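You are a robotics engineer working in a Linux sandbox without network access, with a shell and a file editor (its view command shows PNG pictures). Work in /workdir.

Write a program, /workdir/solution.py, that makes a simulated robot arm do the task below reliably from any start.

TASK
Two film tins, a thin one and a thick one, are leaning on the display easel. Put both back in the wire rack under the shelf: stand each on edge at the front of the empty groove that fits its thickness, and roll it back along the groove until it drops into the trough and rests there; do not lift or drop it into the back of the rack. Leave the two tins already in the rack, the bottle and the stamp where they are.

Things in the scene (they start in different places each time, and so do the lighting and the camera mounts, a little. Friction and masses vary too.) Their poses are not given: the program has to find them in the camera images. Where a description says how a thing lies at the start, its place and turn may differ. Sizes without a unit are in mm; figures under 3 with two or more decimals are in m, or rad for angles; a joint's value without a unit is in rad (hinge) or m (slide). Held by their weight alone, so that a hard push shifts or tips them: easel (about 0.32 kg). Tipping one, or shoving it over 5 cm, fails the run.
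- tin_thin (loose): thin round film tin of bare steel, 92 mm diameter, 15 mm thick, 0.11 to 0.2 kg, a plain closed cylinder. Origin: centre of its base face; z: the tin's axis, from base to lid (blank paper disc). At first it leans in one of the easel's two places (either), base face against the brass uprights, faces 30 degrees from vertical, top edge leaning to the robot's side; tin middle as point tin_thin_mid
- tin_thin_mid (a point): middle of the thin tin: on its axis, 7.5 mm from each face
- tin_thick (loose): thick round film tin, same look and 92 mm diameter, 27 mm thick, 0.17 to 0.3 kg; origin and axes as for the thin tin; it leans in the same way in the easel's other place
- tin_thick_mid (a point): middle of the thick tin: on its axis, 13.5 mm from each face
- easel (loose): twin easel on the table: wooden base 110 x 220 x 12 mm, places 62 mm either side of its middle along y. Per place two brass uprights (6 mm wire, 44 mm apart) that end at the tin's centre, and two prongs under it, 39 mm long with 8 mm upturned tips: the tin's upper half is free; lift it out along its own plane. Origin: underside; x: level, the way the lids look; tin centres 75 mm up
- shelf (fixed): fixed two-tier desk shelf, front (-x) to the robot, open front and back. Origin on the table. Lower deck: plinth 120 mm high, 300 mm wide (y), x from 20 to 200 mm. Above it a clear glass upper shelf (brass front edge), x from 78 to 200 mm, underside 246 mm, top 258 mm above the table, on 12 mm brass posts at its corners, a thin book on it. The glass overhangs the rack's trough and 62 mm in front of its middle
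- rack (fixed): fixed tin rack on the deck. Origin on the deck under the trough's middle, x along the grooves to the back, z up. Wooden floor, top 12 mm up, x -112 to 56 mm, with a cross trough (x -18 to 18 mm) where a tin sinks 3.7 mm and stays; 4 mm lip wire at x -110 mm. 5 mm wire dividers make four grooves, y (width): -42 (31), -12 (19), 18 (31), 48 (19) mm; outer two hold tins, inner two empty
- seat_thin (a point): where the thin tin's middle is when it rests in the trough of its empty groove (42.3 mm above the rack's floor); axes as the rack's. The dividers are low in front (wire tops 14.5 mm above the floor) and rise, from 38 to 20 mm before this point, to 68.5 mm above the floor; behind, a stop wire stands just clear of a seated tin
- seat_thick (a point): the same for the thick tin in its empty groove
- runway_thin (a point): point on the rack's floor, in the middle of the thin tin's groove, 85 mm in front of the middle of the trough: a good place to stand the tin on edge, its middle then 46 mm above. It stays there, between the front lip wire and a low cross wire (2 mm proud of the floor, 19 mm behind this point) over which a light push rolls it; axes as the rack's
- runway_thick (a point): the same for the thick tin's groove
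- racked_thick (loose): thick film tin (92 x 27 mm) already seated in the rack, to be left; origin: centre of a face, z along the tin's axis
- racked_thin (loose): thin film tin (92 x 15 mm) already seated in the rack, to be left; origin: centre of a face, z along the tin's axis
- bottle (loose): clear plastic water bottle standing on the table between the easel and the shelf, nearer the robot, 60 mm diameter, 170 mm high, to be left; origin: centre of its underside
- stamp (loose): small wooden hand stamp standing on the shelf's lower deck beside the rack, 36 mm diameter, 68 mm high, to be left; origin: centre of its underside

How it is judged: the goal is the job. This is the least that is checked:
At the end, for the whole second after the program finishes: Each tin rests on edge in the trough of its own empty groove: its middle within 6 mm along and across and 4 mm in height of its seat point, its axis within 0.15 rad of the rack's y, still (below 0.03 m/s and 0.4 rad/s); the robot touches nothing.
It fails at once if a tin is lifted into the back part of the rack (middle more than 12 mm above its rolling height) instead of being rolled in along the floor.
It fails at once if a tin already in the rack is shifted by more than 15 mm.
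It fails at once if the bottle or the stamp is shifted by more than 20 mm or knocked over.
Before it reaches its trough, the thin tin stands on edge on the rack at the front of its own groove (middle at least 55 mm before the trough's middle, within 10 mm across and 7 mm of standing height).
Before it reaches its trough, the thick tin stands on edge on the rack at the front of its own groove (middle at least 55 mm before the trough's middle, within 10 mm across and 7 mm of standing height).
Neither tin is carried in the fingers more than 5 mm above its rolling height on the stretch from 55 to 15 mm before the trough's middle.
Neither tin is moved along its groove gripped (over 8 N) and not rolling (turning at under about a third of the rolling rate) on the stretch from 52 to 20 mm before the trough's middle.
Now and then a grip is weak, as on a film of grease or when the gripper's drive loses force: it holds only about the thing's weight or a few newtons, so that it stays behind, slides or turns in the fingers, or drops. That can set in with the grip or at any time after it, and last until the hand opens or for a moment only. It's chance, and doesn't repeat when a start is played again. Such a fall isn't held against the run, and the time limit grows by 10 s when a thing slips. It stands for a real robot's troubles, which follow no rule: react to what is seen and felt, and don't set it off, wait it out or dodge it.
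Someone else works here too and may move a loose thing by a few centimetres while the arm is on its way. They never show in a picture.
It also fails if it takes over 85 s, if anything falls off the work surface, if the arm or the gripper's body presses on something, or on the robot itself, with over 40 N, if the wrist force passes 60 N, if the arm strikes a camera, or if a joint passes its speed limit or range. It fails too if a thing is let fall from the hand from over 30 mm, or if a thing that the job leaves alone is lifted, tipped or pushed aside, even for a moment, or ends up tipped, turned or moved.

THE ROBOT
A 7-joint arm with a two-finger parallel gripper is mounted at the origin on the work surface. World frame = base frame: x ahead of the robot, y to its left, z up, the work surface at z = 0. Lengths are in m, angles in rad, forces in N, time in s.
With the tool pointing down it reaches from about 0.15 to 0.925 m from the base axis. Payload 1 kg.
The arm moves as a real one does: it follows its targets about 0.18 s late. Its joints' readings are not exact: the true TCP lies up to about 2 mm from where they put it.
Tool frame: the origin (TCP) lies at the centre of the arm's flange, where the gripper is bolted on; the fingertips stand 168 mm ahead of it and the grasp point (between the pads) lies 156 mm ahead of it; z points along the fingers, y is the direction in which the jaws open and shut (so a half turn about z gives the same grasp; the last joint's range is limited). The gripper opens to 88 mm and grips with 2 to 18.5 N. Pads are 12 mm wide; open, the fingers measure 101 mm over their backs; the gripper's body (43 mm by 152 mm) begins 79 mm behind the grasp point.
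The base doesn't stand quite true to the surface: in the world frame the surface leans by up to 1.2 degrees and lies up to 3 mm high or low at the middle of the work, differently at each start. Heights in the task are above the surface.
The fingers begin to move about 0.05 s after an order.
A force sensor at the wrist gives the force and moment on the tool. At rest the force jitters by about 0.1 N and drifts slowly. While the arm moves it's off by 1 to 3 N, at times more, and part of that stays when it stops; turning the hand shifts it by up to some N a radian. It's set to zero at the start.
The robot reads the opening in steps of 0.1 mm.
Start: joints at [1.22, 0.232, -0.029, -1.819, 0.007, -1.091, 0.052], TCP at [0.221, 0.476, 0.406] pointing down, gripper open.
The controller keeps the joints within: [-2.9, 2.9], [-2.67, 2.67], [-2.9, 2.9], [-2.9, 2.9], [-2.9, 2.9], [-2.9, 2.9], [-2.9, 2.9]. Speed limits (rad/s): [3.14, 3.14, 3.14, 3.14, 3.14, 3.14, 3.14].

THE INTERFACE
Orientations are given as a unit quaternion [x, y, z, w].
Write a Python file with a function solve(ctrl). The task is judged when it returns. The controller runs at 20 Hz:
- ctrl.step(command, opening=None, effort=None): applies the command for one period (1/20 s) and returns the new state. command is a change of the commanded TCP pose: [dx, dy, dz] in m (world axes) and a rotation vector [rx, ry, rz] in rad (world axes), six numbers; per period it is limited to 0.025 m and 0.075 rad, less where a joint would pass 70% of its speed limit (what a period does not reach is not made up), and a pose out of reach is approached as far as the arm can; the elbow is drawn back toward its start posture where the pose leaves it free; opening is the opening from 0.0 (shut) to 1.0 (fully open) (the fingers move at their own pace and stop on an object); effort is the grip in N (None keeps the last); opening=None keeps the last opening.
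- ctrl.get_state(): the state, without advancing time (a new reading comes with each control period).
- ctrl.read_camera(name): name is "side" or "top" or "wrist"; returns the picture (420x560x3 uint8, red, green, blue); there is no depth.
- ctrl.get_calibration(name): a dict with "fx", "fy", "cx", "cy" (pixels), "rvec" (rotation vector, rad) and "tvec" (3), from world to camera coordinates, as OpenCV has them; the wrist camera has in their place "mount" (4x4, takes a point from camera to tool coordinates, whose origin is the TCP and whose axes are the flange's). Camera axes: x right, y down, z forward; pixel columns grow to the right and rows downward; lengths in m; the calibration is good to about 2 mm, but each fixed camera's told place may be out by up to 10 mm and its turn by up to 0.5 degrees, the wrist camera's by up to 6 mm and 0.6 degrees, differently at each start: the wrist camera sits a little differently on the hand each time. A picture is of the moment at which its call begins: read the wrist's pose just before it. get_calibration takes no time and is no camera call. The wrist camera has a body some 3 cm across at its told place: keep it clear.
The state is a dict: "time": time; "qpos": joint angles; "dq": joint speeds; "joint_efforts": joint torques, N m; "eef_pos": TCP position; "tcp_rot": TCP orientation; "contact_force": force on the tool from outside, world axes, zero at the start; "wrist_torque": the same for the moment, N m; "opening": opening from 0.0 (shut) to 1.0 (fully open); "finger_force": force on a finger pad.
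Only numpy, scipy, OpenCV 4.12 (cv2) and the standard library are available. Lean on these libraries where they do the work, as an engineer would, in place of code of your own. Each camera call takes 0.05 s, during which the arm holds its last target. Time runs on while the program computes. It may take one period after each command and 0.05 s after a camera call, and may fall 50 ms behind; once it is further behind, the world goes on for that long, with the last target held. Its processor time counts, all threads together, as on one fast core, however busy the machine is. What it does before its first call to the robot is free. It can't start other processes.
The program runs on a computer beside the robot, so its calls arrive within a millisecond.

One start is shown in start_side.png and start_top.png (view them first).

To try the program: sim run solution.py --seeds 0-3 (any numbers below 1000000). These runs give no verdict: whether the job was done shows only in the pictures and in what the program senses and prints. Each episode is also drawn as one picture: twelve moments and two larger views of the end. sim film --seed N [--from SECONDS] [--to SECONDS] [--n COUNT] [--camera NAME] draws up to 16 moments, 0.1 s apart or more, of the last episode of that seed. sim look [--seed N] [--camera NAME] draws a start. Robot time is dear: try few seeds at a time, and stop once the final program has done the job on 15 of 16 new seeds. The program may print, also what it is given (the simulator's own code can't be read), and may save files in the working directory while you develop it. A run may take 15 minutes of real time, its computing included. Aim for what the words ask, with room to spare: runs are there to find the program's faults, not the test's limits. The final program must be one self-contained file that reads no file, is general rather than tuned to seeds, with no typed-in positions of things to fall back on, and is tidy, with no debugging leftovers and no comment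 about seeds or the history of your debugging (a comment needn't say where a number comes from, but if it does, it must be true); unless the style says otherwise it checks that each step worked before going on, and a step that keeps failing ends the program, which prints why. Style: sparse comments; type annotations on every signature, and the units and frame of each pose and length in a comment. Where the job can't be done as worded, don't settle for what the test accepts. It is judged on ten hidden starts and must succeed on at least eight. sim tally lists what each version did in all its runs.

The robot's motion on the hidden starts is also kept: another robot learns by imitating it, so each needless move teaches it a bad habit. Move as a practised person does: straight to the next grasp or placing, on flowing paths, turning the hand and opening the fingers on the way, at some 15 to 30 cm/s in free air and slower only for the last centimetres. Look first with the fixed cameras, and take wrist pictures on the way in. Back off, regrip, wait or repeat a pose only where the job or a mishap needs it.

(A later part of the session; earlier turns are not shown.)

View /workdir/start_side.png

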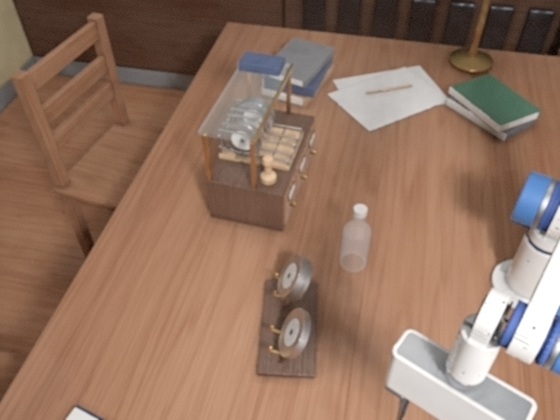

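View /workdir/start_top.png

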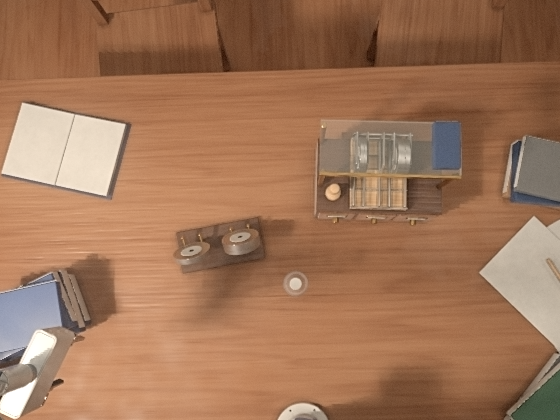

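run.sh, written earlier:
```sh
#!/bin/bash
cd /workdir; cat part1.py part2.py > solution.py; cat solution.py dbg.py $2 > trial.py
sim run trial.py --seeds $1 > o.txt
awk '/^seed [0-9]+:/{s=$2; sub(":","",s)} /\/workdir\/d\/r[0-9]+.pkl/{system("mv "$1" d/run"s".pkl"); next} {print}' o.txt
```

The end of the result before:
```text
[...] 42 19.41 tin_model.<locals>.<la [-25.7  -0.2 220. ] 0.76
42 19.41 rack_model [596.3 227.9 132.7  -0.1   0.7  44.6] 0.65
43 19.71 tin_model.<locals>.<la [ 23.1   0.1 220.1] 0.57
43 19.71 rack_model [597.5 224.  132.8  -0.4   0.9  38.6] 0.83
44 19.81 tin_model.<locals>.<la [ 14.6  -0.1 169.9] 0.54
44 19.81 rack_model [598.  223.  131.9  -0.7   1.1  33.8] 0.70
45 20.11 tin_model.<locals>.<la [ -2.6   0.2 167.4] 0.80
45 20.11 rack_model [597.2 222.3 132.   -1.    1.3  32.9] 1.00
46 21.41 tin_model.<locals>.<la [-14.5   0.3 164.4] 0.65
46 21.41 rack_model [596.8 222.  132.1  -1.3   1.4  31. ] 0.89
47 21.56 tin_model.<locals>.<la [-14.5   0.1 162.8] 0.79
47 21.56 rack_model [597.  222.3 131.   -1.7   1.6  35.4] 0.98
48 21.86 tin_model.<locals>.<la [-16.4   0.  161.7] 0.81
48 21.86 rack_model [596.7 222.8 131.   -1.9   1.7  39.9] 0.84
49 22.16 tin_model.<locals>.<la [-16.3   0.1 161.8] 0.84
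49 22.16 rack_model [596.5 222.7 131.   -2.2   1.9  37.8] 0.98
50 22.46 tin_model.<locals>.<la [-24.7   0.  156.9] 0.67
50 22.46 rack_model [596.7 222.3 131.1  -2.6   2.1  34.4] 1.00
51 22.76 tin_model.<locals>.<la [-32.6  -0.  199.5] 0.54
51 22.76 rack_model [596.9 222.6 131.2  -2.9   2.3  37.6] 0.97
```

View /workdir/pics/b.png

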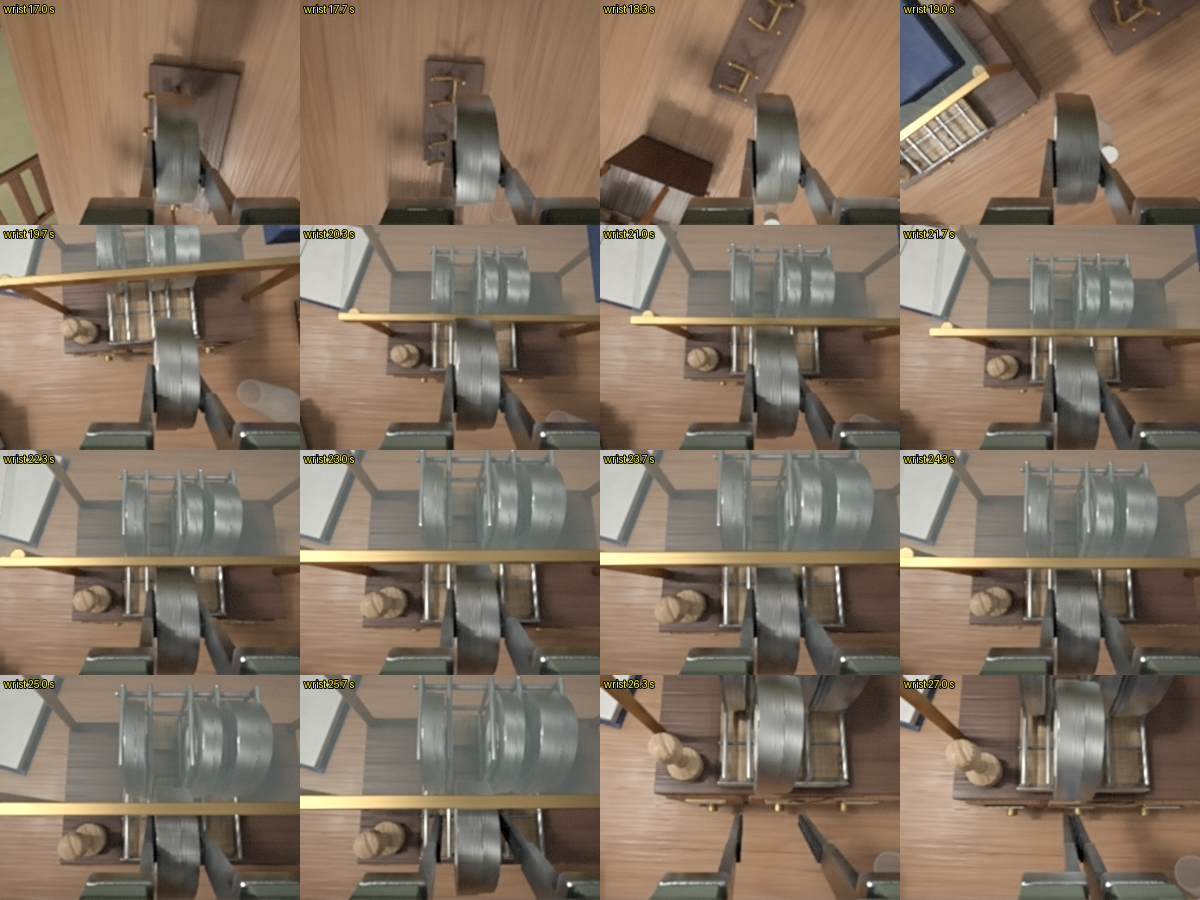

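```bash
cd /workdir && cat part2.py; cat t17.py run.sh
```

```bash
cd /workdir && cat part1.py
```

```text


# ---------------------------------------------------------------- arm

PERIOD = 0.05  # s
CRUISE = 0.26  # m/s
TURN_RATE = 1.0  # rad/s
GRIP = 18.5  # N
RESPONSE = np.array([0.0, 0.09, 0.22, 0.25, 0.20, 0.12, 0.08, 0.03, 0.01])  # weights of past targets
SMOOTHING = np.array([1, 2, 3, 3, 2, 1]) / 12

# Joint axes, and each joint's offset (m, its own frame) to the next
JOINT_AXES = np.array([Z, Y, Z, -Y, Z, -Y, Z])
LINKS = np.array([(0, 0.0644, 0.22976), (0, 0, 0.5207), (0, -0.0603, 0), (0, 0, 0.4585),
                  (0, -0.0351, 0), (0, 0, 0.1193), (0, 0, 0)])
HAND = pose(GRASP_Z * Z)  # hand frame to tool frame

Goal = Callable[[], Array]  # a hand pose that follows what has been seen so far


def kinematics(joints: Array) -> tuple[Array, Array, Array]:
    """Hand pose, its Jacobian and the joints' positions (m, world) for joint angles (rad)."""
    frame, origins, axes = np.eye(4), [], []
    for axis, link, angle in zip(JOINT_AXES, LINKS, joints):
        origins.append(frame[:3, 3])
        axes.append(frame[:3, :3] @ axis)
        frame = frame @ pose(rotvec=angle * axis)
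        frame[:3, 3] = apply(frame, link)
    hand = frame @ pose(GRASP_Z * Z, np.pi * Z)
    return hand, np.hstack([np.cross(axes, hand[:3, 3] - origins), axes]).T, np.array(origins)


def blend(poses: Sequence[Array], weights: Array) -> Array:
    out = np.tensordot(weights, poses, 1)
    left, _, right = np.linalg.svd(out[:3, :3])
    out[:3, :3] = left @ right
    return out


def upright(hand: Array) -> Array:
    """The hand pose tipped the shortest way until its fingers point straight down."""
    return moved(hand, np.r_[0, 0, 0, Rotation.align_vectors(-Z, hand[:3, 2])[0].as_rotvec()])


def heading(hand: Array) -> float:
    """Direction (rad about world z) of the hand's camera side."""
    x, y = upright(hand)[:2, 0]
    return np.arctan2(y, x)


def corners(*ranges: Sequence[float]) -> Array:
    return np.array(list(product(*ranges)))


class Arm:
    """Streams smoothed hand poses, so that consecutive moves flow into each other."""

    def __init__(self, ctrl: Any) -> None:
        self.ctrl = ctrl
        self.posture = self.state["qpos"]
        self.lens = ctrl.get_calibration("wrist")
        self.mount = self.lens["mount"]  # camera frame to tool frame
        self.leads = [self.hand] * len(SMOOTHING)  # unsmoothed hand poses, newest first
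        self.sent = [self.tool] * len(RESPONSE)  # tool poses, newest first
        self.drift = np.zeros(6)  # how far the arm stays off its targets (m, rad, world axes)
        self.forces = [self.force] * 5  # N, world axes, newest first
        self.touching = False  # contact must not be taken for drift
        self.ordered_gap = FULL_GAP  # m

    @property
    def state(self) -> dict[str, Any]:
        return self.ctrl.get_state()

    @property
    def tool(self) -> Array:  # m, world
        state = self.state
        return pose(state["eef_pos"], Rotation.from_quat(state["tcp_rot"]).as_rotvec())

    @property
    def hand(self) -> Array:  # m, world
        return self.tool @ HAND

    @property
    def gap(self) -> float:  # m, between the pads
        return self.state["opening"] * FULL_GAP

    @property
    def force(self) -> Array:  # N, world axes
        return self.state["contact_force"]

    def fixed_view(self, name: str) -> View:
        """A fixed camera's picture, with the arm masked out."""
        lens = self.ctrl.get_calibration(name)
        hand, _, joints = kinematics(self.state["qpos"])
        view = View(self.picture(name), lens, inv(pose(lens["tvec"], lens["rvec"])))
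        girth = 0.085 * unit(corners(*[(-1, 0, 1)] * 3))  # m, around a joint
        for start, end in zip(joints, joints[1:]):
            view.hide(np.vstack([start + girth, end + girth]))
        view.hide(apply(hand, corners((-0.04, 0.04), (-0.095, 0.095), (-0.16, 0.02))))
        return view

    def wrist_view(self, hide_fingers: bool = True) -> View:
        camera = self.tool @ self.mount
        view = View(self.picture("wrist"), self.lens, camera)
        if hide_fingers:
            self.hide_fingers(view)
        return view

    def hide_fingers(self, view: View) -> None:
        tool, half = view.camera @ inv(self.mount), self.gap / 2
        finger = np.vstack([corners((-PAD_HALF, PAD_HALF), (half, half + 0.006), [TIP_Z]),
                            corners((-0.012, 0.012), (half, half + 0.011), [0.085])])  # m, tool frame
        slides = corners((-0.01, 0.011), (-0.08, 0.08), [0.093])  # m, tool frame
        for part in (finger, finger * [1, -1, 1], slides):
            view.hide(apply(tool, part))

    def picture(self, name: str) -> Array:
        self.sent = self.sent[:1] + self.sent[:-1]
        return self.ctrl.read_camera(name)

    def calibrate(self) -> None:
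        """Correct the wrist camera's mount by where it sees the open fingers' pads."""
        pads = pad_edges(self.gap)
        view = View(self.picture("wrist"), self.lens, self.mount)
        fit = locate(view, lambda eye: pads, np.eye(4), 0.009, 0, [0.006] * 3 + [0.015, 0.005, 0.015])
        if fit.support < 0.7:
            raise Failure("the wrist camera does not show the finger pads")
        self.mount = inv(fit.pose) @ self.mount

    def send(self) -> None:
        target = moved(blend(self.leads, SMOOTHING) @ inv(HAND), -self.drift)
        change = difference(target, self.sent[0])
        joints = self.state["qpos"]
        for tool in (self.sent[2], self.sent[0], self.sent[0], target):
            hand, jacobian, _ = kinematics(joints)
            joint_step = np.linalg.pinv(jacobian) @ difference(tool @ HAND, hand)
            joints = joints + joint_step
        # The controller drops whatever exceeds its limits for one period.
        change /= max(1.0, np.linalg.norm(change[:3]) / 0.0249, np.linalg.norm(change[3:]) / 0.0749,
                      np.abs(joint_step).max() / 0.08)
        self.ctrl.step(change, self.ordered_gap / FULL_GAP, GRIP)
        self.sent = [moved(self.sent[0], change)] + self.sent[:-1]
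        self.forces = [self.force] + self.forces[:-1]
        error = difference(self.tool, blend(self.sent, RESPONSE)) - self.drift
        speed = np.linalg.norm((self.sent[0] - self.sent[5])[:3, 3]) / (5 * PERIOD)
        if not self.touching:
            slack = np.repeat([0.02, 0.06], 3) * speed  # m, rad: put down to lag
            self.drift += 0.15 * (error - np.clip(error, -slack, slack)) + 0.02 * error

    def lead_towards(self, goal: Array, speed: float) -> bool:  # hand pose, m/s
        change = difference(goal, self.leads[0])
        ease = max(1.0, np.abs(self.state["dq"]).max() / 1.1) ** 2
        periods = ease * max(np.linalg.norm(change[:3]) / speed,
                             np.linalg.norm(change[3:]) / TURN_RATE) / PERIOD
        self.leads = [moved(self.leads[0], change / max(1, round(periods)))] + self.leads[:-1]
        return periods < 1.5

    def go(self, goal: Goal, speed: float = CRUISE, look: Optional[Callable[[], Any]] = None,
           until: Optional[Callable[[], bool]] = None) -> bool:
        """Head for a goal at speed (m/s), taking a look now and then; True if until cut it short."""
        arrived, count = False, 0
        while not arrived:
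            looking = look is not None and count % 5 == 0
            # A picture holds the arm for a period, so that period's travel is ordered ahead.
            for _ in range(1 + looking):
                arrived = self.lead_towards(goal(), speed)
            self.send()
            if looking:
                look()
            if until is not None and until():
                return True
            count += 1
        return False

    def wait(self, seconds: float, until: Optional[Callable[[], bool]] = None) -> bool:
        for _ in range(round(seconds / PERIOD)):
            if self.go(lambda: self.leads[0], until=until):
                return True
        return False

    def arrive(self, within: float) -> bool:
        """Let the hand come within this distance (m) of its last goal."""
        return self.wait(1.0, lambda: distance(self.hand, self.leads[0]) < within)

    def halt(self) -> None:
        self.leads = [self.hand] * len(SMOOTHING)

    def grip(self) -> None:
        self.touching, self.ordered_gap = True, 0.0
        self.wait(0.8, lambda: self.state["finger_force"] > 0.8 * GRIP)

    def release(self, width: float) -> None:
        """Let go of a thing this wide (m)."""
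        self.ordered_gap = min(FULL_GAP, width + 0.02)
        self.wait(0.4, lambda: self.gap > width + 0.008)
        self.touching = False

    def strain(self, goal: Array) -> float:
        """Cost of a hand pose in wrist travel, joint range and nearness to the wrist's singularity."""
        joints = np.r_[np.arctan2(goal[1, 3], goal[0, 3]), self.posture[1:]]
        for left in (6, 5, 4, 3, 2, 1, 1, 1):
            hand, jacobian, _ = kinematics(joints)
            pull = 0.3 * (self.posture - joints) * [0, 1, 1, 1, 1, 1, 0]
            joints = joints + pull + np.linalg.pinv(jacobian) @ (difference(goal, hand) / left - jacobian @ pull)
        return (0.3 * abs(joints[6] - self.state["qpos"][6]) + 10 * max(0, np.abs(joints[4:]).max() - 2.2)
                + 8 * max(0, 0.4 - abs(joints[5])))


# ---------------------------------------------------------------- job

PITCH = 0.44  # of the fingers from the vertical towards the back of the rack (rad)
BITE = 0.008  # from the grasp point on to the tin's middle (m, along the fingers)
CARRY_HEIGHT = 0.26  # of the grasp point, where a held tin clears the bottle (m, world)
PUSH_HEIGHT = 0.030  # of the pushing fingertip: below the middle, so that the tin rolls (m, rack frame)
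ATTEMPTS = 4

# Rotations from the hand frame to the rack frame, and from a held tin's frame to the hand frame
AT_RACK = pose(rotvec=-PITCH * Y) @ pose(rotvec=np.pi * X)
IN_HAND = pose(rotvec=-np.pi / 2 * X)
TURNED_OVER = pose(rotvec=np.pi * X)  # swaps a tin's faces (tin frame)

BRASS_EDGE = corners((-0.062, -0.058), (-0.15, 0.15), (0.114, 0.126))  # m, rack frame

# Points on the gripper's body, the wrist camera and a held tin (m, hand frame)
HULL = np.vstack([corners((-0.022, 0.022), np.linspace(-0.076, 0.076, 5), (-0.079, -0.14)),
                  corners((0.06, 0.095), (-0.035, 0.005), (-0.12, -0.15)),
                  corners((-RADIUS, RADIUS), (-0.015, 0.015), (0.0, 0.03))])


class Stage(Enum):
    """Where a tin is."""

    EASEL, HAND, RUNWAY = range(3)


class Mishap(Exception):
    """A tin is not where a step needs it."""


class Job:
    """What is known of the scene, and the steps of the task."""

    def __init__(self, ctrl: Any) -> None:
        self.arm = Arm(ctrl)
        self.at_start = {name: self.arm.fixed_view(name) for name in ("top", "side")}
        self.rack, self.easel, self.stock, self.bottle = find_scene(self.at_start["top"])
        self.arm.calibrate()
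        self.homes = dict(self.stock)  # tin poses, easel frame
        self.easel_views: list[View] = []
        self.easel_seen = False
        self.rack_seen = False
        self.grasps: dict[str, Array] = {}  # hand poses, tin frame
        self.held = BITE * Z  # middle of the held tin (m, hand frame)

    # -------- looking

    def in_sight(self, point: Array) -> bool:
        """Whether a world point (m) is near and well inside the wrist picture."""
        x, y, z = apply(inv(self.arm.tool @ self.arm.mount), point)
        return z < 0.45 and abs(x) < 0.55 * z and abs(y) < 0.45 * z

    def look_at_easel(self, kind: str) -> None:
        """Fit the easel to the last few pictures, or to the newest alone if it has been moved."""
        useful = self.in_sight(apply(self.easel, self.homes[kind][:3, 3]))
        view = self.arm.wrist_view()
        if not useful:
            return
        model, spread = easel_model(self.stock), (0.005, 0.005, 0.003, 5e-4, 5e-4, 0.03)
        views = self.easel_views[-4:] + [view]
        fit = refine(views, model, self.easel, spread, (5, 2))
        first = len(views) == 1
        if first or fit.support < 0.75:
            afresh = locate(view, model, self.easel, 0.07, 0.24, spread)
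            if first:
                fit = max(fit, afresh, key=lambda option: option.support)
            elif afresh.support > max(0.6, fit.support + 0.15) and distance(afresh.pose, fit.pose) > 0.012:
                fit, views = afresh, [view]
        self.easel_seen = fit.support > (0.6 if first else 0.4)
        if self.easel_seen:
            self.easel, self.easel_views = fit.pose, views

    def look_for_bottle(self) -> None:
        fit = locate(self.arm.fixed_view("top"), bottle_model, self.bottle, 0.07, 0, ON_TABLE)
        if fit.support > 0.85:
            self.bottle = fit.pose

    def look_while_carrying(self, kind: str) -> None:
        """Follow the tin in the fingers and, once it is in sight, the rack."""
        hand, useful = self.arm.hand, self.in_sight(apply(self.rack, RUNWAY_X * X))
        view = self.arm.wrist_view(hide_fingers=False)
        model, spread = tin_model(kind), (0.005, 0.005, 3e-4, 0.002, 0.002, 1e-4)
        fit = locate(view, model, hand @ shifted(IN_HAND, (BITE + 0.02) * Z), 0.03, 0, spread)
        if fit.support > max(0.73, view.support(model, hand @ shifted(IN_HAND, self.held)) + 0.2):
            seen = apply(inv(hand), fit.pose[:3, 3]) * [1, 0, 1]  # m, hand frame
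            # Reflections in the steel can feign a small slide.
            self.held = seen if np.linalg.norm(seen - BITE * Z) > 0.01 else BITE * Z
        if useful:
            self.arm.hide_fingers(view)
            view.hide(apply(hand @ shifted(IN_HAND, self.held), tin_hull(kind)))
            self.fit_rack(view)

    def fit_rack(self, view: View) -> None:
        guess = self.rack
        if not self.rack_seen:
            guess = view.search(shelf_model, guess, 0.03, 0.003, (-0.03, 0, 0.03))
            guess = view.search(rack_model, guess, 0.008, 0.001, (-0.02, 0, 0.02))
        view.hide(apply(guess, BRASS_EDGE))
        deck = refine([view], deck_model, view.search(deck_model, guess, (0, 0.03), 0.002, [0]),
                      (1e-5, 0.005, 0.005, 1e-5, 1e-5, 0.01))
        if deck.support > 0.65:
            guess = shifted(guess, (deck.pose[2, 3] - guess[2, 3]) * Z)
        fit = refine([view], rack_model, guess, (0.003, 0.003, 2e-4, 0.002, 0.001, 0.015))
        if fit.support > (0.65 if self.rack_seen else 0.8):
            self.rack, self.rack_seen = fit.pose, True

    def rim_greyness(self, view: View, x: float, y: float) -> float:
        """Greyness where the upper rim of a tin standing at x, y (m, rack frame) would show."""
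        view.hide(apply(self.rack, BRASS_EDGE))
        rim = [(x + RADIUS * np.sin(angle), y, RADIUS * (0.96 + np.cos(angle)))
               for angle in np.linspace(-0.7, 0.3, 15)]
        return view.greyness(apply(self.rack, rim))

    def on_runway(self, view: View, kind: str) -> bool:
        wood = view.greyness(apply(self.rack, corners(np.linspace(-0.1, -0.072, 6), RACKED_Y, [0])))
< truncated lines 325-476 >
...07), CRUISE, look, holding)
        previous = np.inf  # the hand's height at the last landing (m, world)
        for _ in range(ATTEMPTS):
            arm.go(over_runway(0.023, 0.032), 0.13, look, holding)
            arm.go(over_runway(0.010, 0.020), 0.06, look, holding)
            if not self.rack_seen:
                continue
            arm.wait(1.0, lined_up)
            free = np.median(arm.forces, axis=0)[2]
            if not arm.go(over_runway(0.002, 0.008), 0.05, until=landed):
                arm.touching = True
                arm.go(over_runway(0.001, -0.016), 0.02, until=landed)
            arm.halt()
            level, height = arm.hand[2, 3], apply(inv(self.rack) @ arm.hand, self.held)[2] - RADIUS
            # Too high: on a divider, unless it repeats after fresh aim and the tin has slid down.
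            if height < 0.007 or abs(level - previous) < 0.003:
                arm.release(THICKNESS[kind])
                return
            previous, arm.touching = level, False
            self.held = self.held - max(0, height - 0.015) * AT_RACK[2, :3]
        raise Failure(f"cannot stand the {kind} tin in its groove")

    def roll(self, kind: str) -> None:
        """Draw the fingers off the standing tin, shut them and push its rim until it drops."""
        arm = self.arm

        def tip_at(x: float, z: float = PUSH_HEIGHT) -> Goal:  # m, rack frame
            return lambda: self.at_rack((x, GROOVE_Y[kind], z), (PAD_HALF, 0, TIP_Z - GRASP_Z))

        def jammed() -> bool:
            return np.linalg.norm(arm.force - free) > 10

        for attempt in range(ATTEMPTS):
            arm.go(tip_at(RUNWAY_X - RADIUS - 0.016), 0.17)
            arm.arrive(0.008)
            if attempt == 0 and not self.on_runway(arm.wrist_view(), kind):
                raise Mishap(f"the {kind} tin does not stand on its runway")
            arm.ordered_gap = 0.0
            arm.wait(0.6, lambda: arm.gap < 0.03)
            free, arm.touching = arm.force, True
            stuck = arm.go(tip_at(-RADIUS - 0.008), 0.075, until=jammed)
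            if stuck:
                arm.halt()
            arm.arrive(0.004)
            arm.touching = False
            if not stuck and self.seated(arm.wrist_view(), kind):
                arm.go(tip_at(-0.14, 0.09), look=self.look_for_bottle if self.stock else None)
                return
        raise Failure(f"the {kind} tin does not roll into its trough")

    # -------- mishaps

    def tin_on_easel(self, kind: str) -> bool:
        """Look from above whether the tin leans in its place; if so, note how."""
        arm = self.arm
        arm.go(lambda: self.over_lid(kind))
        arm.arrive(0.005)
        view = arm.wrist_view()
        self.refit_easel(view)
        home = self.homes[kind]  # easel frame
        face = np.vstack([radius * ring(60) for radius in (0.01, 0.02, 0.03)])  # m, tin frame
        if view.greyness(apply(self.easel @ home, face), 0.05) < -0.75:  # the brass behind it shows
            return False
        spread = (0.003, 0.003, 0.005, 0.03, 0.1, 1e-4)  # m, rad, tin axes
        fit = locate(view, tin_model(kind, True), self.easel @ home, 0.009, 0, spread)
        found = inv(self.easel) @ fit.pose  # easel frame
        if fit.support < 0.7:  # bare base outward
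            self.stock[kind] = home @ TURNED_OVER
        else:
            self.stock[kind] = found if distance(found, home) > 0.005 else home
        return True

    def refit_easel(self, view: View) -> None:
        """A falling tin may have nudged the easel."""
        model = easel_model(self.stock)
        fit = locate(view, model, self.easel, 0.024, 0.16, ON_TABLE)
        if fit.support > max(0.6, view.support(model, self.easel)):
            self.easel = fit.pose

    def new_steel(self, name: str) -> Optional[Array]:
        """Where (m, world) a fixed camera shows a tin-sized grey patch that was not there at first."""
        view = self.arm.fixed_view(name)
        view.hide(apply(self.rack, corners((-0.12, 0.06), (-0.15, 0.15), (-FLOOR_HEIGHT, 0))))
        view.hide(apply(self.rack, corners((-0.06, 0.06), (-0.15, 0.15), (0, 0.126))))
        gain = cv2.GaussianBlur((view.channels - self.at_start[name].channels)[..., STEEL], (0, 0), 1)
        patches = (gain > 0.25) * view.clear * self.at_start[name].clear
        _, _, stats, centres = cv2.connectedComponentsWithStats(patches)
        areas = stats[:, cv2.CC_STAT_AREA] * (stats[:, cv2.CC_STAT_AREA] < 3000)
        return view.on_level(centres[areas.argmax()], 0.04) if areas.max() > 120 else None

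    def find_fallen(self, kind: str) -> Array:
        """Rough position (m, world) of a fallen tin, once it has come to rest."""
        arm, earlier = self.arm, dict.fromkeys(self.at_start)
        for turn in range(12):
            spots = {name: self.new_steel(name) for name in self.at_start}
            for now, before in zip(spots.values(), earlier.values()):
                if now is not None and before is not None and np.linalg.norm(now - before) < 0.003:
                    if 0.2 < np.hypot(*now[:2]) < 0.8:
                        return now
            earlier = spots
            if turn == 3:  # the arm may be hiding it
                aside = pose(0.08 * Z, -np.copysign(0.7, arm.hand[1, 3]) * Z) @ arm.hand
                arm.go(lambda: aside)
            arm.wait(0.4)
        raise Failure(f"the fallen {kind} tin is not to be seen at rest on the table within reach")

    def inspect(self, kind: str, spot: Array) -> tuple[Array, bool]:
        """Pose of the tin near a spot (m, world), seen from above, and whether it stands on edge."""
        arm = self.arm
        hover = pose((*spot[:2], CARRY_HEIGHT), np.arctan2(spot[1], spot[0]) * Z) @ pose(rotvec=np.pi * X)
        if self.clearance([moved(hover, share * difference(arm.hand, hover)) for share in (0, 0.3, 0.6)]) < 0.02:
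            hover[2, 3] += 0.07
            over_shelf = shifted(arm.hand, (hover[2, 3] - arm.hand[2, 3]) * Z)
            arm.go(lambda: over_shelf)
        arm.ordered_gap = FULL_GAP
        arm.go(lambda: hover)
        arm.arrive(0.003)
        view = arm.wrist_view()
        on_edge = pose(rotvec=np.pi / 2 * Y)  # tin frame to a level frame at its middle

        def standing_model(eye: Array) -> Array:
            return placed(on_edge, tin_edges(apply(inv(on_edge), eye), kind))

        def fit_at(model: Model, height: float, turn: float) -> Fit:  # m above the table, rad
            guess = pose((*spot[:2], self.table_height(spot) + height))
            return locate(view, model, guess, 0.05, turn, ON_TABLE)

        standing = fit_at(standing_model, RADIUS, np.pi / 2)
        flat = fit_at(tin_model(kind), THICKNESS[kind] / 2, 0)
        if self.beside_easel(flat.pose[:3, 3]) < 0:
            flat = fit_at(tin_model(kind), EASEL_BASE[2] + THICKNESS[kind] / 2, 0)
        if flat.support < 0.7 and standing.support < max(0.55, flat.support + 0.1):
            raise Failure(f"the fallen {kind} tin neither stands on edge nor lies flat")
        return (standing.pose @ on_edge, True) if standing.support > flat.support else (flat.pose, False)

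    def pick_standing(self, kind: str, tin: Array) -> None:
        """Take a tin that stands on edge on the table by its faces."""
        arm = self.arm
        grasp = tin @ self.choose_grasp(tin, 0.9)
        before = grasp @ pose(-0.07 * Z)  # m, world
        above = shifted(before, (CARRY_HEIGHT - 0.03 - before[2, 3]) * Z)
        if self.clearance([grasp, before]) < 0.008:
            raise Failure(f"there is no room for the hand at the fallen {kind} tin")
        arm.ordered_gap = THICKNESS[kind] + 0.03
        arm.go(lambda: above)
        arm.go(lambda: before, 0.2)
        free = arm.force
        if arm.go(lambda: grasp, 0.1, until=lambda: np.linalg.norm(arm.force - free) > 6):
            raise Mishap(f"the fingers struck something at the fallen {kind} tin")
        arm.arrive(0.004)
        self.lift(kind, grasp, Z)

    def retrieve(self, kind: str, tin: Array) -> Array:
        """Lift a tin that lies flat; returns the hand pose in its frame.

        It is wider than the jaws, so they take it by the rim across a chord beside its middle.
        """
        arm = self.arm
        pinch = pose((-0.0205, 0, TIP_Z - GRASP_Z + 0.002 - THICKNESS[kind] / 2), np.pi * X)  # tin frame

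        def cost(turned: Array) -> float:
            hand = turned @ pinch
            to_easel = self.beside_easel(apply(hand, corners((-0.025, 0.01), (-0.05, 0.05), [0])))
            room = min(self.clearance([hand @ pose(-0.015 * X)]), to_easel + 0.02)
            return arm.strain(hand) + 300 * max(0, 0.045 - room)

        tin = min((tin @ pose(rotvec=turn * Z) for turn in np.arange(12) * np.pi / 6), key=cost)
        if self.clearance([tin @ shifted(pinch, -0.015 * X)]) < 0.008:
            raise Failure(f"there is no room for the hand at the fallen {kind} tin")
        arm.go(lambda: tin @ shifted(pinch, (-0.015, 0, 0.21)))
        arm.go(lambda: tin @ shifted(pinch, (-0.015, 0, 0.05)), 0.2)
        fit = locate(arm.wrist_view(), tin_model(kind), tin, 0.02, 0, ON_TABLE)
        if fit.support < 0.6:
            raise Mishap(f"the wrist camera has lost the fallen {kind} tin")
        tin = shifted(tin, (fit.pose - tin)[:3, 3])
        arm.go(lambda: tin @ shifted(pinch, (-0.015, 0, 0.014)), 0.1)
        arm.arrive(0.004)
        free, arm.touching = arm.force[2], True
        arm.go(lambda: tin @ shifted(pinch, (-0.015, 0, -0.011)), 0.018, until=lambda: arm.force[2] - free > 2)
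        arm.halt()
        tin = shifted(tin, (arm.hand[2, 3] + 0.0025 - (tin @ pinch)[2, 3]) * Z)
        arm.go(lambda: tin @ shifted(pinch, (-0.015, 0, 0.005)), 0.03)
        if arm.go(lambda: tin @ pinch, 0.03, until=lambda: arm.force[2] - free > 15):
            raise Mishap(f"the fingers struck something at the fallen {kind} tin")
        arm.arrive(0.0015)
        arm.grip()
        arm.go(lambda: tin @ shifted(pinch, 0.02 * Z), 0.06)
        arm.touching = False
        arm.go(lambda: tin @ shifted(pinch, 0.25 * Z), 0.18, until=self.check_pinch)
        held = arm.hand @ inv(pinch)
        view = arm.wrist_view()
        view.hide(apply(held, tin_hull(kind)))
        self.refit_easel(view)
        return pinch

    def check_pinch(self) -> bool:
        if self.arm.gap < 0.07:
            raise Mishap("the fingers lost the fallen tin's rim")
        return False

    def lean(self, kind: str, pinch: Array) -> None:
        """Lean a tin held by its rim (pinch: hand pose, tin frame) back in its place on the easel."""
        arm = self.arm

        def short_of_home(up: float, out: float) -> Goal:  # m, in the tin's plane and along its axis
            return lambda: self.easel @ self.homes[kind] @ shifted(pinch, (-up, 0, out))

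        above = short_of_home(0.06, 0.02)()
        above[2, 3] = CARRY_HEIGHT + 0.02
        arm.go(lambda: above, 0.2, until=self.check_pinch)
        arm.go(short_of_home(0.05, 0.02), 0.2, until=self.check_pinch)
        arm.go(short_of_home(0.015, 0.004), 0.08)
        arm.arrive(0.005)
        free, arm.touching = arm.force, True
        arm.go(short_of_home(-0.012, 0.001), 0.025, until=lambda: np.linalg.norm(arm.force - free) > 3)
        arm.halt()
        arm.release(FULL_GAP)
        arm.go(short_of_home(0.06, 0.01), 0.12)

    def recover(self, kind: str) -> Stage:
        """Find a tin that got away and bring it to where the usual steps can go on."""
        arm = self.arm
        arm.halt()
        arm.touching, arm.ordered_gap = False, THICKNESS[kind] + 0.03
        lookout = self.at_rack((-0.15, GROOVE_Y[kind], 0.07), np.zeros(3))  # m, world
        if distance(arm.hand, lookout) < 0.1:
            arm.go(lambda: lookout, 0.15)
            arm.arrive(0.003)
            if self.on_runway(arm.wrist_view(), kind):
                return Stage.RUNWAY
        elif distance(arm.hand, self.over_lid(kind)) < 0.16 and arm.hand[2, 3] > 0.06:
            clear = arm.hand @ pose(min(0, arm.hand[2, 3] - 0.15) * Z)
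            arm.go(lambda: clear, 0.15)
            if self.tin_on_easel(kind):
                return Stage.EASEL
        raised = shifted(arm.hand, (CARRY_HEIGHT - arm.hand[2, 3]) * Z)
        arm.go(lambda: raised)
        arm.arrive(0.02)
        tin, standing = self.inspect(kind, self.find_fallen(kind))
        if standing:
            self.pick_standing(kind, tin)
            return Stage.HAND
        self.lean(kind, self.retrieve(kind, tin))
        if not self.tin_on_easel(kind):
            raise Mishap(f"the {kind} tin does not lean on the easel")
        return Stage.EASEL

    def put_back(self, kind: str) -> None:
        for attempt in range(ATTEMPTS):
            try:
                stage = self.recover(kind) if attempt else Stage.EASEL
                if stage is Stage.EASEL:
                    self.pick(kind)
                if stage is not Stage.RUNWAY:
                    self.stand(kind)
                self.roll(kind)
                return
            except Mishap as mishap:
                print(f"Mishap: {mishap}")
        raise Failure(f"the {kind} tin keeps getting away")


def solve(ctrl: Any) -> None:
    try:
        job = Job(ctrl)
        hand = job.arm.hand
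        for kind in sorted(job.stock, key=lambda kind: distance(job.easel @ job.stock[kind], hand)):
            job.put_back(kind)
        job.arm.arrive(0.002)
        print("Both tins rest in their troughs.")
    except Failure as failure:
        print(f"Stopped: {failure}")
from t8 import *
A=[]
for sd in(14,15,16,17,19,20,21,23,24,25,26,27,28,29,30):
    d=pickle.load(open(f'd/run{sd}.pkl','rb'));ev=d['ev']
    for e,nx in zip(ev,ev[1:]):
        if e[1]!='stand' or nx[1]!='roll':continue
        m=tin_model(e[2][0]);V=[]
        for n,s,im in d['pics']:
            if e[0]-1<s['time']<nx[0] and s['finger_force']>5 and n=='wrist':
                v=View(im,d['cal']['wrist'],inv(HAND)@d['mount']);V.append((v,locate(v,m,shifted(IN_HAND,.028*Z),.03,0,(0.005, 0.005, 0.0003, 0.002, 0.002, 1e-4))))
        o=[]
        for mode in range(3):
            h=BITE*Z;worst=0
            for i,(v,f) in enumerate(V):
                p=f.pose[:3,3]*[1,0,1];W=[x[0] for x in V[max(0,i-mode):i+1]]
                new=np.mean([w.support(m,f.pose) for w in W]);old=np.mean([refine([w],m,shifted(IN_HAND,h),(.001,.001,3e-4,.002,.002,1e-4),(3,)).support if mode else w.support(m,shifted(IN_HAND,h)) for w in W])
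                if f.support>.73 and new>old+(.2 if mode==0 else .12):h=p
            o.append(((h-BITE*Z)*1e3)[[0,2]].round())
        print(sd,e[2][0],*o)
#!/bin/bash
cd /workdir; cat part1.py part2.py > solution.py; cat solution.py dbg.py $2 > trial.py
sim run trial.py --seeds $1 > o.txt
awk '/^seed [0-9]+:/{s=$2; sub(":","",s)} /\/workdir\/d\/r[0-9]+.pkl/{system("mv "$1" d/run"s".pkl"); next} !/drawn|printed/{sub(/\(forces.*limit\)/,""); print}' o.txt
```

```text
"""Take two film tins off the easel, stand each in its groove and roll it into the trough.

Lengths are in m, angles in rad, forces in N, times in s, picture positions in px.
A pose is a 4x4 matrix from a body's frame to the world frame, unless a comment says otherwise.
Rack frame: on the rack's floor at the middle of the trough, x to the back, z up.
Easel frame: middle of its underside, x the way the lids look, z up.
Tin frame: middle of the tin, z along its axis. Tool frame: the flange, z along the fingers.
Hand frame: the tool's axes, at the grasp point.
"""
from enum import Enum
from itertools import product
from typing import Any, Callable, NamedTuple, Optional, Sequence

import cv2
import numpy as np
from numpy.typing import ArrayLike
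from scipy.optimize import least_squares
from scipy.spatial.transform import Rotation

cv2.setNumThreads(1)
Array = np.ndarray
X, Y, Z = np.eye(3)

# Tins (m)
RADIUS = 0.046
LABEL_RADIUS = 0.026
THICKNESS = {"thin": 0.015, "thick": 0.027}

# Easel (m, rad, easel frame); BACKREST is the centre of a leaning tin's base face, y aside
LEAN = np.radians(30)
EASEL_BASE = np.array([0.110, 0.220, 0.012])
PLACES = (-0.062, 0.062)
BACKREST = np.array([-0.0207, 0.0, 0.0772])

# Rack (m, rack frame), and the height of its floor above the table
GROOVE_Y = {"thin": -0.012, "thick": 0.018}
RACKED_Y = (-0.042, 0.048)
DIVIDERS_Y = (-0.060, -0.024, 0.0, 0.036, 0.060)
RUNWAY_X = -0.085
FLOOR_HEIGHT = 0.132

# Gripper (m, tool frame)
GRASP_Z = 0.156
TIP_Z = 0.168
PAD_Z = (0.1195, 0.1673)
PAD_HALF = 0.006
FULL_GAP = 0.088

# Kinds of edge: a rise in brightness, greyness or yellowness, or any change onto something greyer
BRIGHT, STEEL, BRASS, OUTLINE = range(4)


class Failure(Exception):
    """A step that cannot be completed."""


# ---------------------------------------------------------------- geometry

def pose(position: ArrayLike = (0, 0, 0), rotvec: ArrayLike = (0, 0, 0)) -> Array:
    out = np.eye(4)
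    out[:3, :3] = cv2.Rodrigues(np.asarray(rotvec, float))[0]
    out[:3, 3] = position
    return out


def apply(frame: Array, points: ArrayLike) -> Array:
    return np.asarray(points) @ frame[:3, :3].T + frame[:3, 3]


def inv(frame: Array) -> Array:
    return np.linalg.inv(frame)


def unit(vectors: Array) -> Array:
    return vectors / (np.linalg.norm(vectors, axis=-1, keepdims=True) + 1e-12)


def difference(goal: Array, start: Array) -> Array:
    """Shift (m) and rotation vector (rad) from one pose to another, in the parent's axes."""
    turn = Rotation.from_matrix(goal[:3, :3] @ start[:3, :3].T).as_rotvec()
    return np.r_[goal[:3, 3] - start[:3, 3], turn]


def distance(one: Array, other: Array) -> float:
    """Between the origins of two poses (m)."""
    return float(np.linalg.norm(one[:3, 3] - other[:3, 3]))


def moved(start: Array, change: Array) -> Array:
    """The pose whose difference from start is change."""
    out = pose(start[:3, 3] + change[:3], change[3:])
    out[:3, :3] = out[:3, :3] @ start[:3, :3]
    return out


def shifted(start: Array, shift: ArrayLike) -> Array:
    return pose(shift) @ start


def leaning_tin(place: float, kind: str) -> Array:
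    """Pose in the easel frame of a tin in the place at y = place (m)."""
    base_face = pose(BACKREST + place * Y, (np.pi / 2 - LEAN) * Y)
    return base_face @ pose(THICKNESS[kind] / 2 * Z)


# ---------------------------------------------------------------- edge models
# A model maps the camera's position (m, body frame) to the edges seen from there. An edge is a
# row: point (m), tangent, direction in which its channel rises (all body frame), channel.

Model = Callable[[Array], Array]


def edge_rows(points: Array, tangent: ArrayLike, rising: ArrayLike, channel: int) -> Array:
    return np.column_stack([*np.broadcast_arrays(points, tangent, rising),
                            np.full(len(points), channel)])


def line(start: ArrayLike, end: ArrayLike, count: int, rising: Array, channel: int) -> Array:
    points = np.linspace(start, end, count)
    return edge_rows(points, unit(points[-1] - points[0]), rising, channel)


def wire(start: ArrayLike, end: ArrayLike, count: int, radius: float, eye: Array) -> Array:
    points = np.linspace(start, end, count)
    along = unit(points[-1] - points[0])
    across = unit(np.cross(along, points - eye))
    return np.vstack([edge_rows(points + side * radius * across, along, -side * across, STEEL)
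                      for side in (-1, 1)])


def ring(count: int) -> Array:
    angle = (np.arange(count) + 0.5) * 2 * np.pi / count
    return np.column_stack([np.cos(angle), np.sin(angle), np.zeros(count)])


def placed(frame: Array, edges: Array) -> Array:
    turn = frame[:3, :3].T
    return np.column_stack([apply(frame, edges[:, :3]), edges[:, 3:6] @ turn,
                            edges[:, 6:9] @ turn, edges[:, 9]])


def tin_edges(eye: Array, kind: str, label: bool = False) -> Array:
    half = THICKNESS[kind] / 2
    spokes = ring(36)
    rim_seen = spokes @ eye > RADIUS
    parts = []
    for side in (-1, 1):
        outline = spokes[rim_seen != (side * eye[2] > half)]
        points = (RADIUS - 0.001) * outline + side * (half - 0.0003) * Z  # the corners are rounded
        parts.append(edge_rows(points, np.cross(Z, outline), -unit(points), OUTLINE))
    off_axis = np.hypot(*eye[:2])
    if off_axis > 2 * RADIUS:
        for side in (-1, 1):
            angle = np.arctan2(eye[1], eye[0]) + side * np.arccos(RADIUS / off_axis)
            limb = (RADIUS - 0.0004) * np.array([np.cos(angle), np.sin(angle), 0])
            parts.append(line(limb - 0.6 * half * Z, limb + 0.6 * half * Z, 5, -unit(limb), OUTLINE))
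    if label and unit(eye - half * Z)[2] > 0.1:
        spokes = ring(36)
        parts.append(edge_rows(LABEL_RADIUS * spokes + half * Z, np.cross(Z, spokes), -spokes, BRIGHT))
    return np.vstack(parts)


def tin_model(kind: str, label: bool = False) -> Model:
    return lambda eye: tin_edges(eye, kind, label)


def tin_hull(kind: str) -> Array:
    """Points around both faces (m, tin frame)."""
    return np.vstack([RADIUS * ring(24) + side * THICKNESS[kind] / 2 * Z for side in (-1, 1)])


def behind_tin(points: Array, eye: Array, kind: str) -> Array:
    """Which points the tin hides from the eye (m, tin frame)."""
    rays = eye - points
    half = THICKNESS[kind] / 2 + 0.002
    faces = np.sort((np.array([[-half], [half]]) - points[:, 2]) / (rays[:, 2] + 1e-12), axis=0)
    nearest = -np.sum(points[:, :2] * rays[:, :2], axis=1) / np.sum(rays[:, :2] ** 2, axis=1)
    along = np.clip(nearest, np.maximum(faces[0], 0), faces[1])
    miss = np.linalg.norm(points[:, :2] + along[:, None] * rays[:, :2], axis=1)
    return (along >= 0) & (miss < RADIUS + 0.003)


def easel_model(stock: dict[str, Array]) -> Model:
    """The easel with each kind of tin at its pose in the easel frame."""
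    foot = np.vstack(
        [line((s * 0.055, -0.1, 0), (s * 0.055, 0.1, 0), 16, -s * X, OUTLINE) for s in (-1, 1)]
        + [line((-0.048, s * 0.11, 0), (0.048, s * 0.11, 0), 9, -s * Y, OUTLINE) for s in (-1, 1)])
    tins = [(tin, kind) for kind, tin in stock.items()]

    def edges(eye: Array) -> Array:
        base = foot.copy()
        base[np.sum((eye - foot[:, :3]) * foot[:, 6:9], axis=1) > 0, 2] = EASEL_BASE[2]
        parts = [placed(tin, tin_edges(apply(inv(tin), eye), kind, True)) for tin, kind in tins] + [base]
        for own, (tin, kind) in enumerate(tins):
            local = inv(tin)
            parts = [part if index == own
                     else part[~behind_tin(apply(local, part[:, :3]), apply(local, eye), kind)]
                     for index, part in enumerate(parts)]
        return np.vstack(parts)

    return edges


def rack_model(eye: Array) -> Array:
    parts = [wire((-0.103, y, 0.012), (-0.050, y, 0.012), 7, 0.0024, eye) for y in DIVIDERS_Y]
    parts += [wire((-0.110, -0.054, 0.002), (-0.110, 0.054, 0.002), 10, 0.002, eye),
              wire((-0.066, -0.054, 0.0005), (-0.066, 0.054, 0.0005), 10, 0.0015, eye)]
    return np.vstack(parts)


def deck_model(eye: Array) -> Array:
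    """The deck's two ends (rack frame, but for the rack's unknown offset along y)."""
    return np.vstack([line((-0.115, s * 0.15, -0.012), (0.03, s * 0.15, -0.012), 25, s * Y, BRIGHT)
                      for s in (-1, 1)])


def shelf_model(eye: Array) -> Array:
    """Broad outlines around the rack (rack frame), which tell one groove from the next."""
    parts = [line((-0.108, s * 0.066, 0), (-0.055, s * 0.066, 0), 12, -s * Y, BRIGHT) for s in (-1, 1)]
    parts += [line((-0.120, s * 0.080, -0.012), (-0.120, s * 0.130, -0.012), 6, -X, BRIGHT) for s in (-1, 1)]
    parts += [line((-0.030, s * 0.061, 0.066), (0.040, s * 0.061, 0.066), 8, -s * Y, STEEL) for s in (-1, 1)]
    front = 0.114 if eye[0] < -0.062 else 0.126
    parts += [line((-0.058, -0.120, 0.126), (-0.058, 0.120, 0.126), 12, X, STEEL),
              line((-0.062, -0.120, front), (-0.062, 0.120, front), 12, X, BRASS)]
    return np.vstack(parts)


def bottle_model(eye: Array) -> Array:
    spokes = ring(16)
    return np.vstack([edge_rows(radius * spokes + height * Z, np.cross(Z, spokes), -spokes, channel)
                      for radius, height, channel
                      in ((0.015, 0.170, BRIGHT), (0.015, 0.170, OUTLINE), (0.030, 0.100, STEEL))])


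def pad_edges(gap: float) -> Array:
    """Outline of the dark pads with the fingers wide apart (m, tool frame)."""
    heel, toe = PAD_Z
    parts = []
    for side in (-1, 1):
        y = side * (gap / 2 + 0.0009)
        parts += [line((-PAD_HALF, y, heel + 0.003), (-PAD_HALF, y, toe - 0.003), 16, -X, BRIGHT),
                  line((-0.004, y, toe), (0.001, y, toe), 4, Z, BRIGHT),
                  line((-PAD_HALF, y + side * 0.0007, heel), (-PAD_HALF, y + side * 0.0016, heel),
                       4, -X, BRIGHT)]
    return np.vstack(parts)


# ---------------------------------------------------------------- pictures

ON_TABLE = (0.01, 0.01, 0.001, 0.001, 0.001, 0.1)  # spread of a level body's rough pose (m, rad, its axes)


class Fit(NamedTuple):
    pose: Array
    support: float  # share of the model's visible edges found in the picture


class View:
    """One picture, with the camera's pose."""

    def __init__(self, picture: Array, calibration: dict[str, Any], camera: Array) -> None:
        self.camera = camera
        self.from_world = inv(camera)
        self.focal = np.array([calibration["fx"], calibration["fy"]])
        self.centre = np.array([calibration["cx"], calibration["cy"]])
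        red, green, blue = cv2.split(cv2.GaussianBlur(picture.astype(np.float32), (0, 0), 0.7) + 12)
        total = red + green + blue
        self.channels = cv2.merge([red / red.mean(), 5 * (blue - red) / total,
                                   5 * (2 * green - red - blue) / total])
        self.clear = np.zeros(picture.shape[:2], np.uint8)
        self.clear[3:-3, 3:-3] = 1

    def project(self, points: Array) -> Array:
        """World points (m) to px."""
        local = apply(self.from_world, points)
        return local[..., :2] / np.maximum(local[..., 2:], 0.01) * self.focal + self.centre

    def on_level(self, pixel: ArrayLike, height: float) -> Array:
        """The world point (m) at the given height that a pixel shows."""
        ray = self.camera[:3, :3] @ np.r_[(pixel - self.centre) / self.focal, 1]
        return self.camera[:3, 3] + ray * (height - self.camera[2, 3]) / ray[2]

    def hide(self, points: Array) -> None:
        """Ignore what lies behind the hull of these world points (m)."""
        hull = cv2.convexHull(self.project(points).round().astype(np.int32))
        cv2.fillConvexPoly(self.clear, hull, 0)
        cv2.polylines(self.clear, [hull], True, 0, 6)

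    def greyness(self, points: Array, quantile: float = 0.5) -> float:
        """Greyness at world points (m); NaN if none of them can be seen."""
        pixels = self.project(points).astype(np.float32)[None]
        seen = cv2.remap(self.clear, pixels, None, cv2.INTER_NEAREST) > 0
        values = cv2.remap(self.channels, pixels, None, cv2.INTER_LINEAR)[seen, STEEL]
        return float(np.quantile(values, quantile)) if len(values) else np.nan

    def outline(self, model: Model, body: Array) -> tuple[Array, Array, Array, Array]:
        """Edge points (m, body frame), their pixels, rising directions in the picture, channels."""
        eye = apply(inv(body), self.camera[:3, 3])
        edges = model(eye)
        points, tangents = edges[:, :3], edges[:, 3:6]
        sign = np.sign(np.sum(np.cross(points - eye, tangents) * edges[:, 6:9], axis=1))
        pixels = self.project(apply(body, points))
        along = unit(self.project(apply(body, points + 1e-4 * tangents)) - pixels)
        return points, pixels, along[:, ::-1] * [-1, 1] * sign[:, None], edges[:, 9].astype(int)

    def slopes(self, blur: float) -> Array:
        """Saturated gradients at half resolution, smoothed by blur (px): channel, row, column, xy."""
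        small = cv2.pyrDown(self.channels)
        across, down = (cv2.Sobel(small, -1, *order, scale=1 / 8) for order in ((1, 0), (0, 1)))
        weight = self.clear[::2, ::2, None] / np.sqrt(across ** 2 + down ** 2 + 0.06 ** 2)
        fields = [cv2.GaussianBlur(field * weight, (0, 0), blur / 2) for field in (across, down)]
        return np.ascontiguousarray(np.stack(fields, axis=-1).transpose(2, 0, 1, 3))

    def search(self, model: Model, guess: Array, reach: ArrayLike, step: float,
               yaws: Sequence[float]) -> Array:
        """Best pose on a grid (m, rad) in the x-y plane of a guess."""
        scale = self.focal[0] / np.linalg.norm(guess[:3, 3] - self.camera[:3, 3])
        slopes = self.slopes(max(0.5 * step * scale, 0.5))
        rows, columns = slopes.shape[1:3]
        counts = np.round(np.broadcast_to(reach, 2) / step)
        shifts = step * np.array(list(product(*(np.arange(-n, n + 1) for n in counts), [0.0]))) @ guess[:3, :3].T
        offsets = (shifts @ self.camera[:3, :3]).T.astype(np.float32)
        best = (-np.inf, guess)
        for yaw in yaws:
            body = guess @ pose(rotvec=yaw * Z)
            points, _, normals, channel = self.outline(model, body)
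            channel[channel == OUTLINE] = STEEL
            x, y, z = apply(self.from_world @ body, points).T.astype(np.float32)[:, None] + offsets[..., None]
            column = np.clip((x / z * self.focal[0] + self.centre[0] + 1) / 2, 0, columns - 1).astype(int)
            row = np.clip((y / z * self.focal[1] + self.centre[1] + 1) / 2, 0, rows - 1).astype(int)
            found = slopes.reshape(-1, 2).take((channel * rows + row) * columns + column, axis=0)
            scores = np.einsum("spk,pk->s", found, normals.astype(np.float32))
            if scores.max() > best[0]:
                best = (scores.max(), shifted(body, shifts[scores.argmax()]))
        return best[1]

    def match(self, model: Model, body: Array, span: int) -> tuple[Array, Array, Array, Array, int]:
        """Nearest strong edge within span (px) of each visible model edge.

        Returns model points (m, body frame), normals, found pixels, offsets (px), visible count.
        """
        points, pixels, normals, channel = self.outline(model, body)
        index = np.arange(len(points))
        ticks = np.arange(-span - 1, span + 1.1, 0.5)
        probes = (pixels[:, None] + ticks[:, None] * normals[:, None]).astype(np.float32)
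        profile = cv2.remap(self.channels, probes, None, cv2.INTER_CUBIC, borderMode=cv2.BORDER_REPLICATE)
        visible = cv2.remap(self.clear, probes, None, cv2.INTER_NEAREST)[:, len(ticks) // 2] > 0
        rise = profile[:, 2:] - profile[:, :-2]
        change = 0.6 * (np.abs(rise[..., BRIGHT]) + rise[..., STEEL])
        slope = np.dstack([rise, change])[index, :, channel]
        inner, ticks = slope[:, 1:-1], ticks[2:-2]
        peaks = (inner >= slope[:, :-2]) & (inner > slope[:, 2:]) & (inner > 0.025)
        pick = np.argmax(peaks * inner / (1 + (ticks / span) ** 2), axis=1)
        before, top, after = (slope[index, pick + k] for k in range(3))
        offset = ticks[pick] + 0.25 * (after - before) / np.maximum(2 * top - before - after, 1e-6)
        ok = visible & peaks[index, pick]
        found = pixels + offset[:, None] * normals
        return points[ok], normals[ok], found[ok], offset[ok], int(visible.sum())

    def support(self, model: Model, body: Array) -> float:
        offsets, visible = self.match(model, body, 2)[3:]
        return len(offsets) / max(visible, 20)


def refine(views: Sequence[View], model: Model, guess: Array, spread: ArrayLike,
           spans: Sequence[int] = (6, 4, 2)) -> Fit:
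    """Fit a model's edges; spread (m, rad, body axes) is how far off the guess may be.

    The support is that in the last view.
    """
    change = np.zeros(6)

    def body(change: Array) -> Array:
        return guess @ pose(*np.reshape(change * spread, (2, 3)))

    def misfit(change: Array, matches: list[tuple[Array, ...]], soft: float) -> Array:
        frame = body(change)
        error = np.concatenate([np.sum((view.project(apply(frame, points)) - found) * normals, axis=1)
                                for view, (points, normals, found) in zip(views, matches)])
        return np.r_[np.sign(error) * soft * np.sqrt(np.log1p((error / soft) ** 2)), change]

    for span in spans:
        matches = [view.match(model, body(change), span)[:3] for view in views]
        change = least_squares(misfit, change, args=(matches, 0.35 * span), ftol=1e-2,
                               x_scale=10.0, max_nfev=6).x
    return Fit(body(change), views[-1].support(model, body(change)))


def locate(view: View, model: Model, guess: Array, reach: float, turn: float, spread: ArrayLike) -> Fit:
    """Find a body that is up to reach (m) aside and turn (rad) about the vertical from a guess."""
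    step = max(0.003, reach / 10)
    rough = view.search(model, guess, reach, step, np.linspace(-turn, turn, 1 + 2 * int(np.ceil(turn / 0.08))))
    return refine([view], model, rough, spread, (8, 4, 2))


def survey(top: View, model: Model, height: float, turn: float) -> Array:
    """Rough pose of a body anywhere in the arm's reach ahead, its origin at the given height (m)."""
    yaws = np.linspace(-turn, turn, 1 + 2 * round(turn / 0.12))
    return top.search(lambda eye: model(eye)[::2], pose((0.5, 0, height)), (0.3, 0.5), 0.008, yaws)


def find_scene(top: View) -> tuple[Array, Array, dict[str, Array], Array]:
    """Poses of the rack, the easel, the tins (easel frame) and the bottle."""
    rack = locate(top, shelf_model, survey(top, shelf_model, FLOOR_HEIGHT, 0.36), 0.012, 0.1, ON_TABLE)
    bottle = locate(top, bottle_model, survey(top, bottle_model, 0, 0), 0.012, 0, ON_TABLE)
    stocks = [{kind: leaning_tin(place, kind) for kind, place in zip(THICKNESS, places)}
              for places in (PLACES, PLACES[::-1])]
    rough = survey(top, easel_model(stocks[0]), 0, 0.6)
    easel, stock = max(((locate(top, easel_model(stock), rough, 0.015, 0.16, ON_TABLE), stock)
                        for stock in stocks), key=lambda option: option[0].support)
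    for name, fit in (("rack", rack), ("easel", easel), ("bottle", bottle)):
        if fit.support < 0.5:
            raise Failure(f"the top camera does not show the {name}")
    return rack.pose, easel.pose, stock, bottle.pose
```

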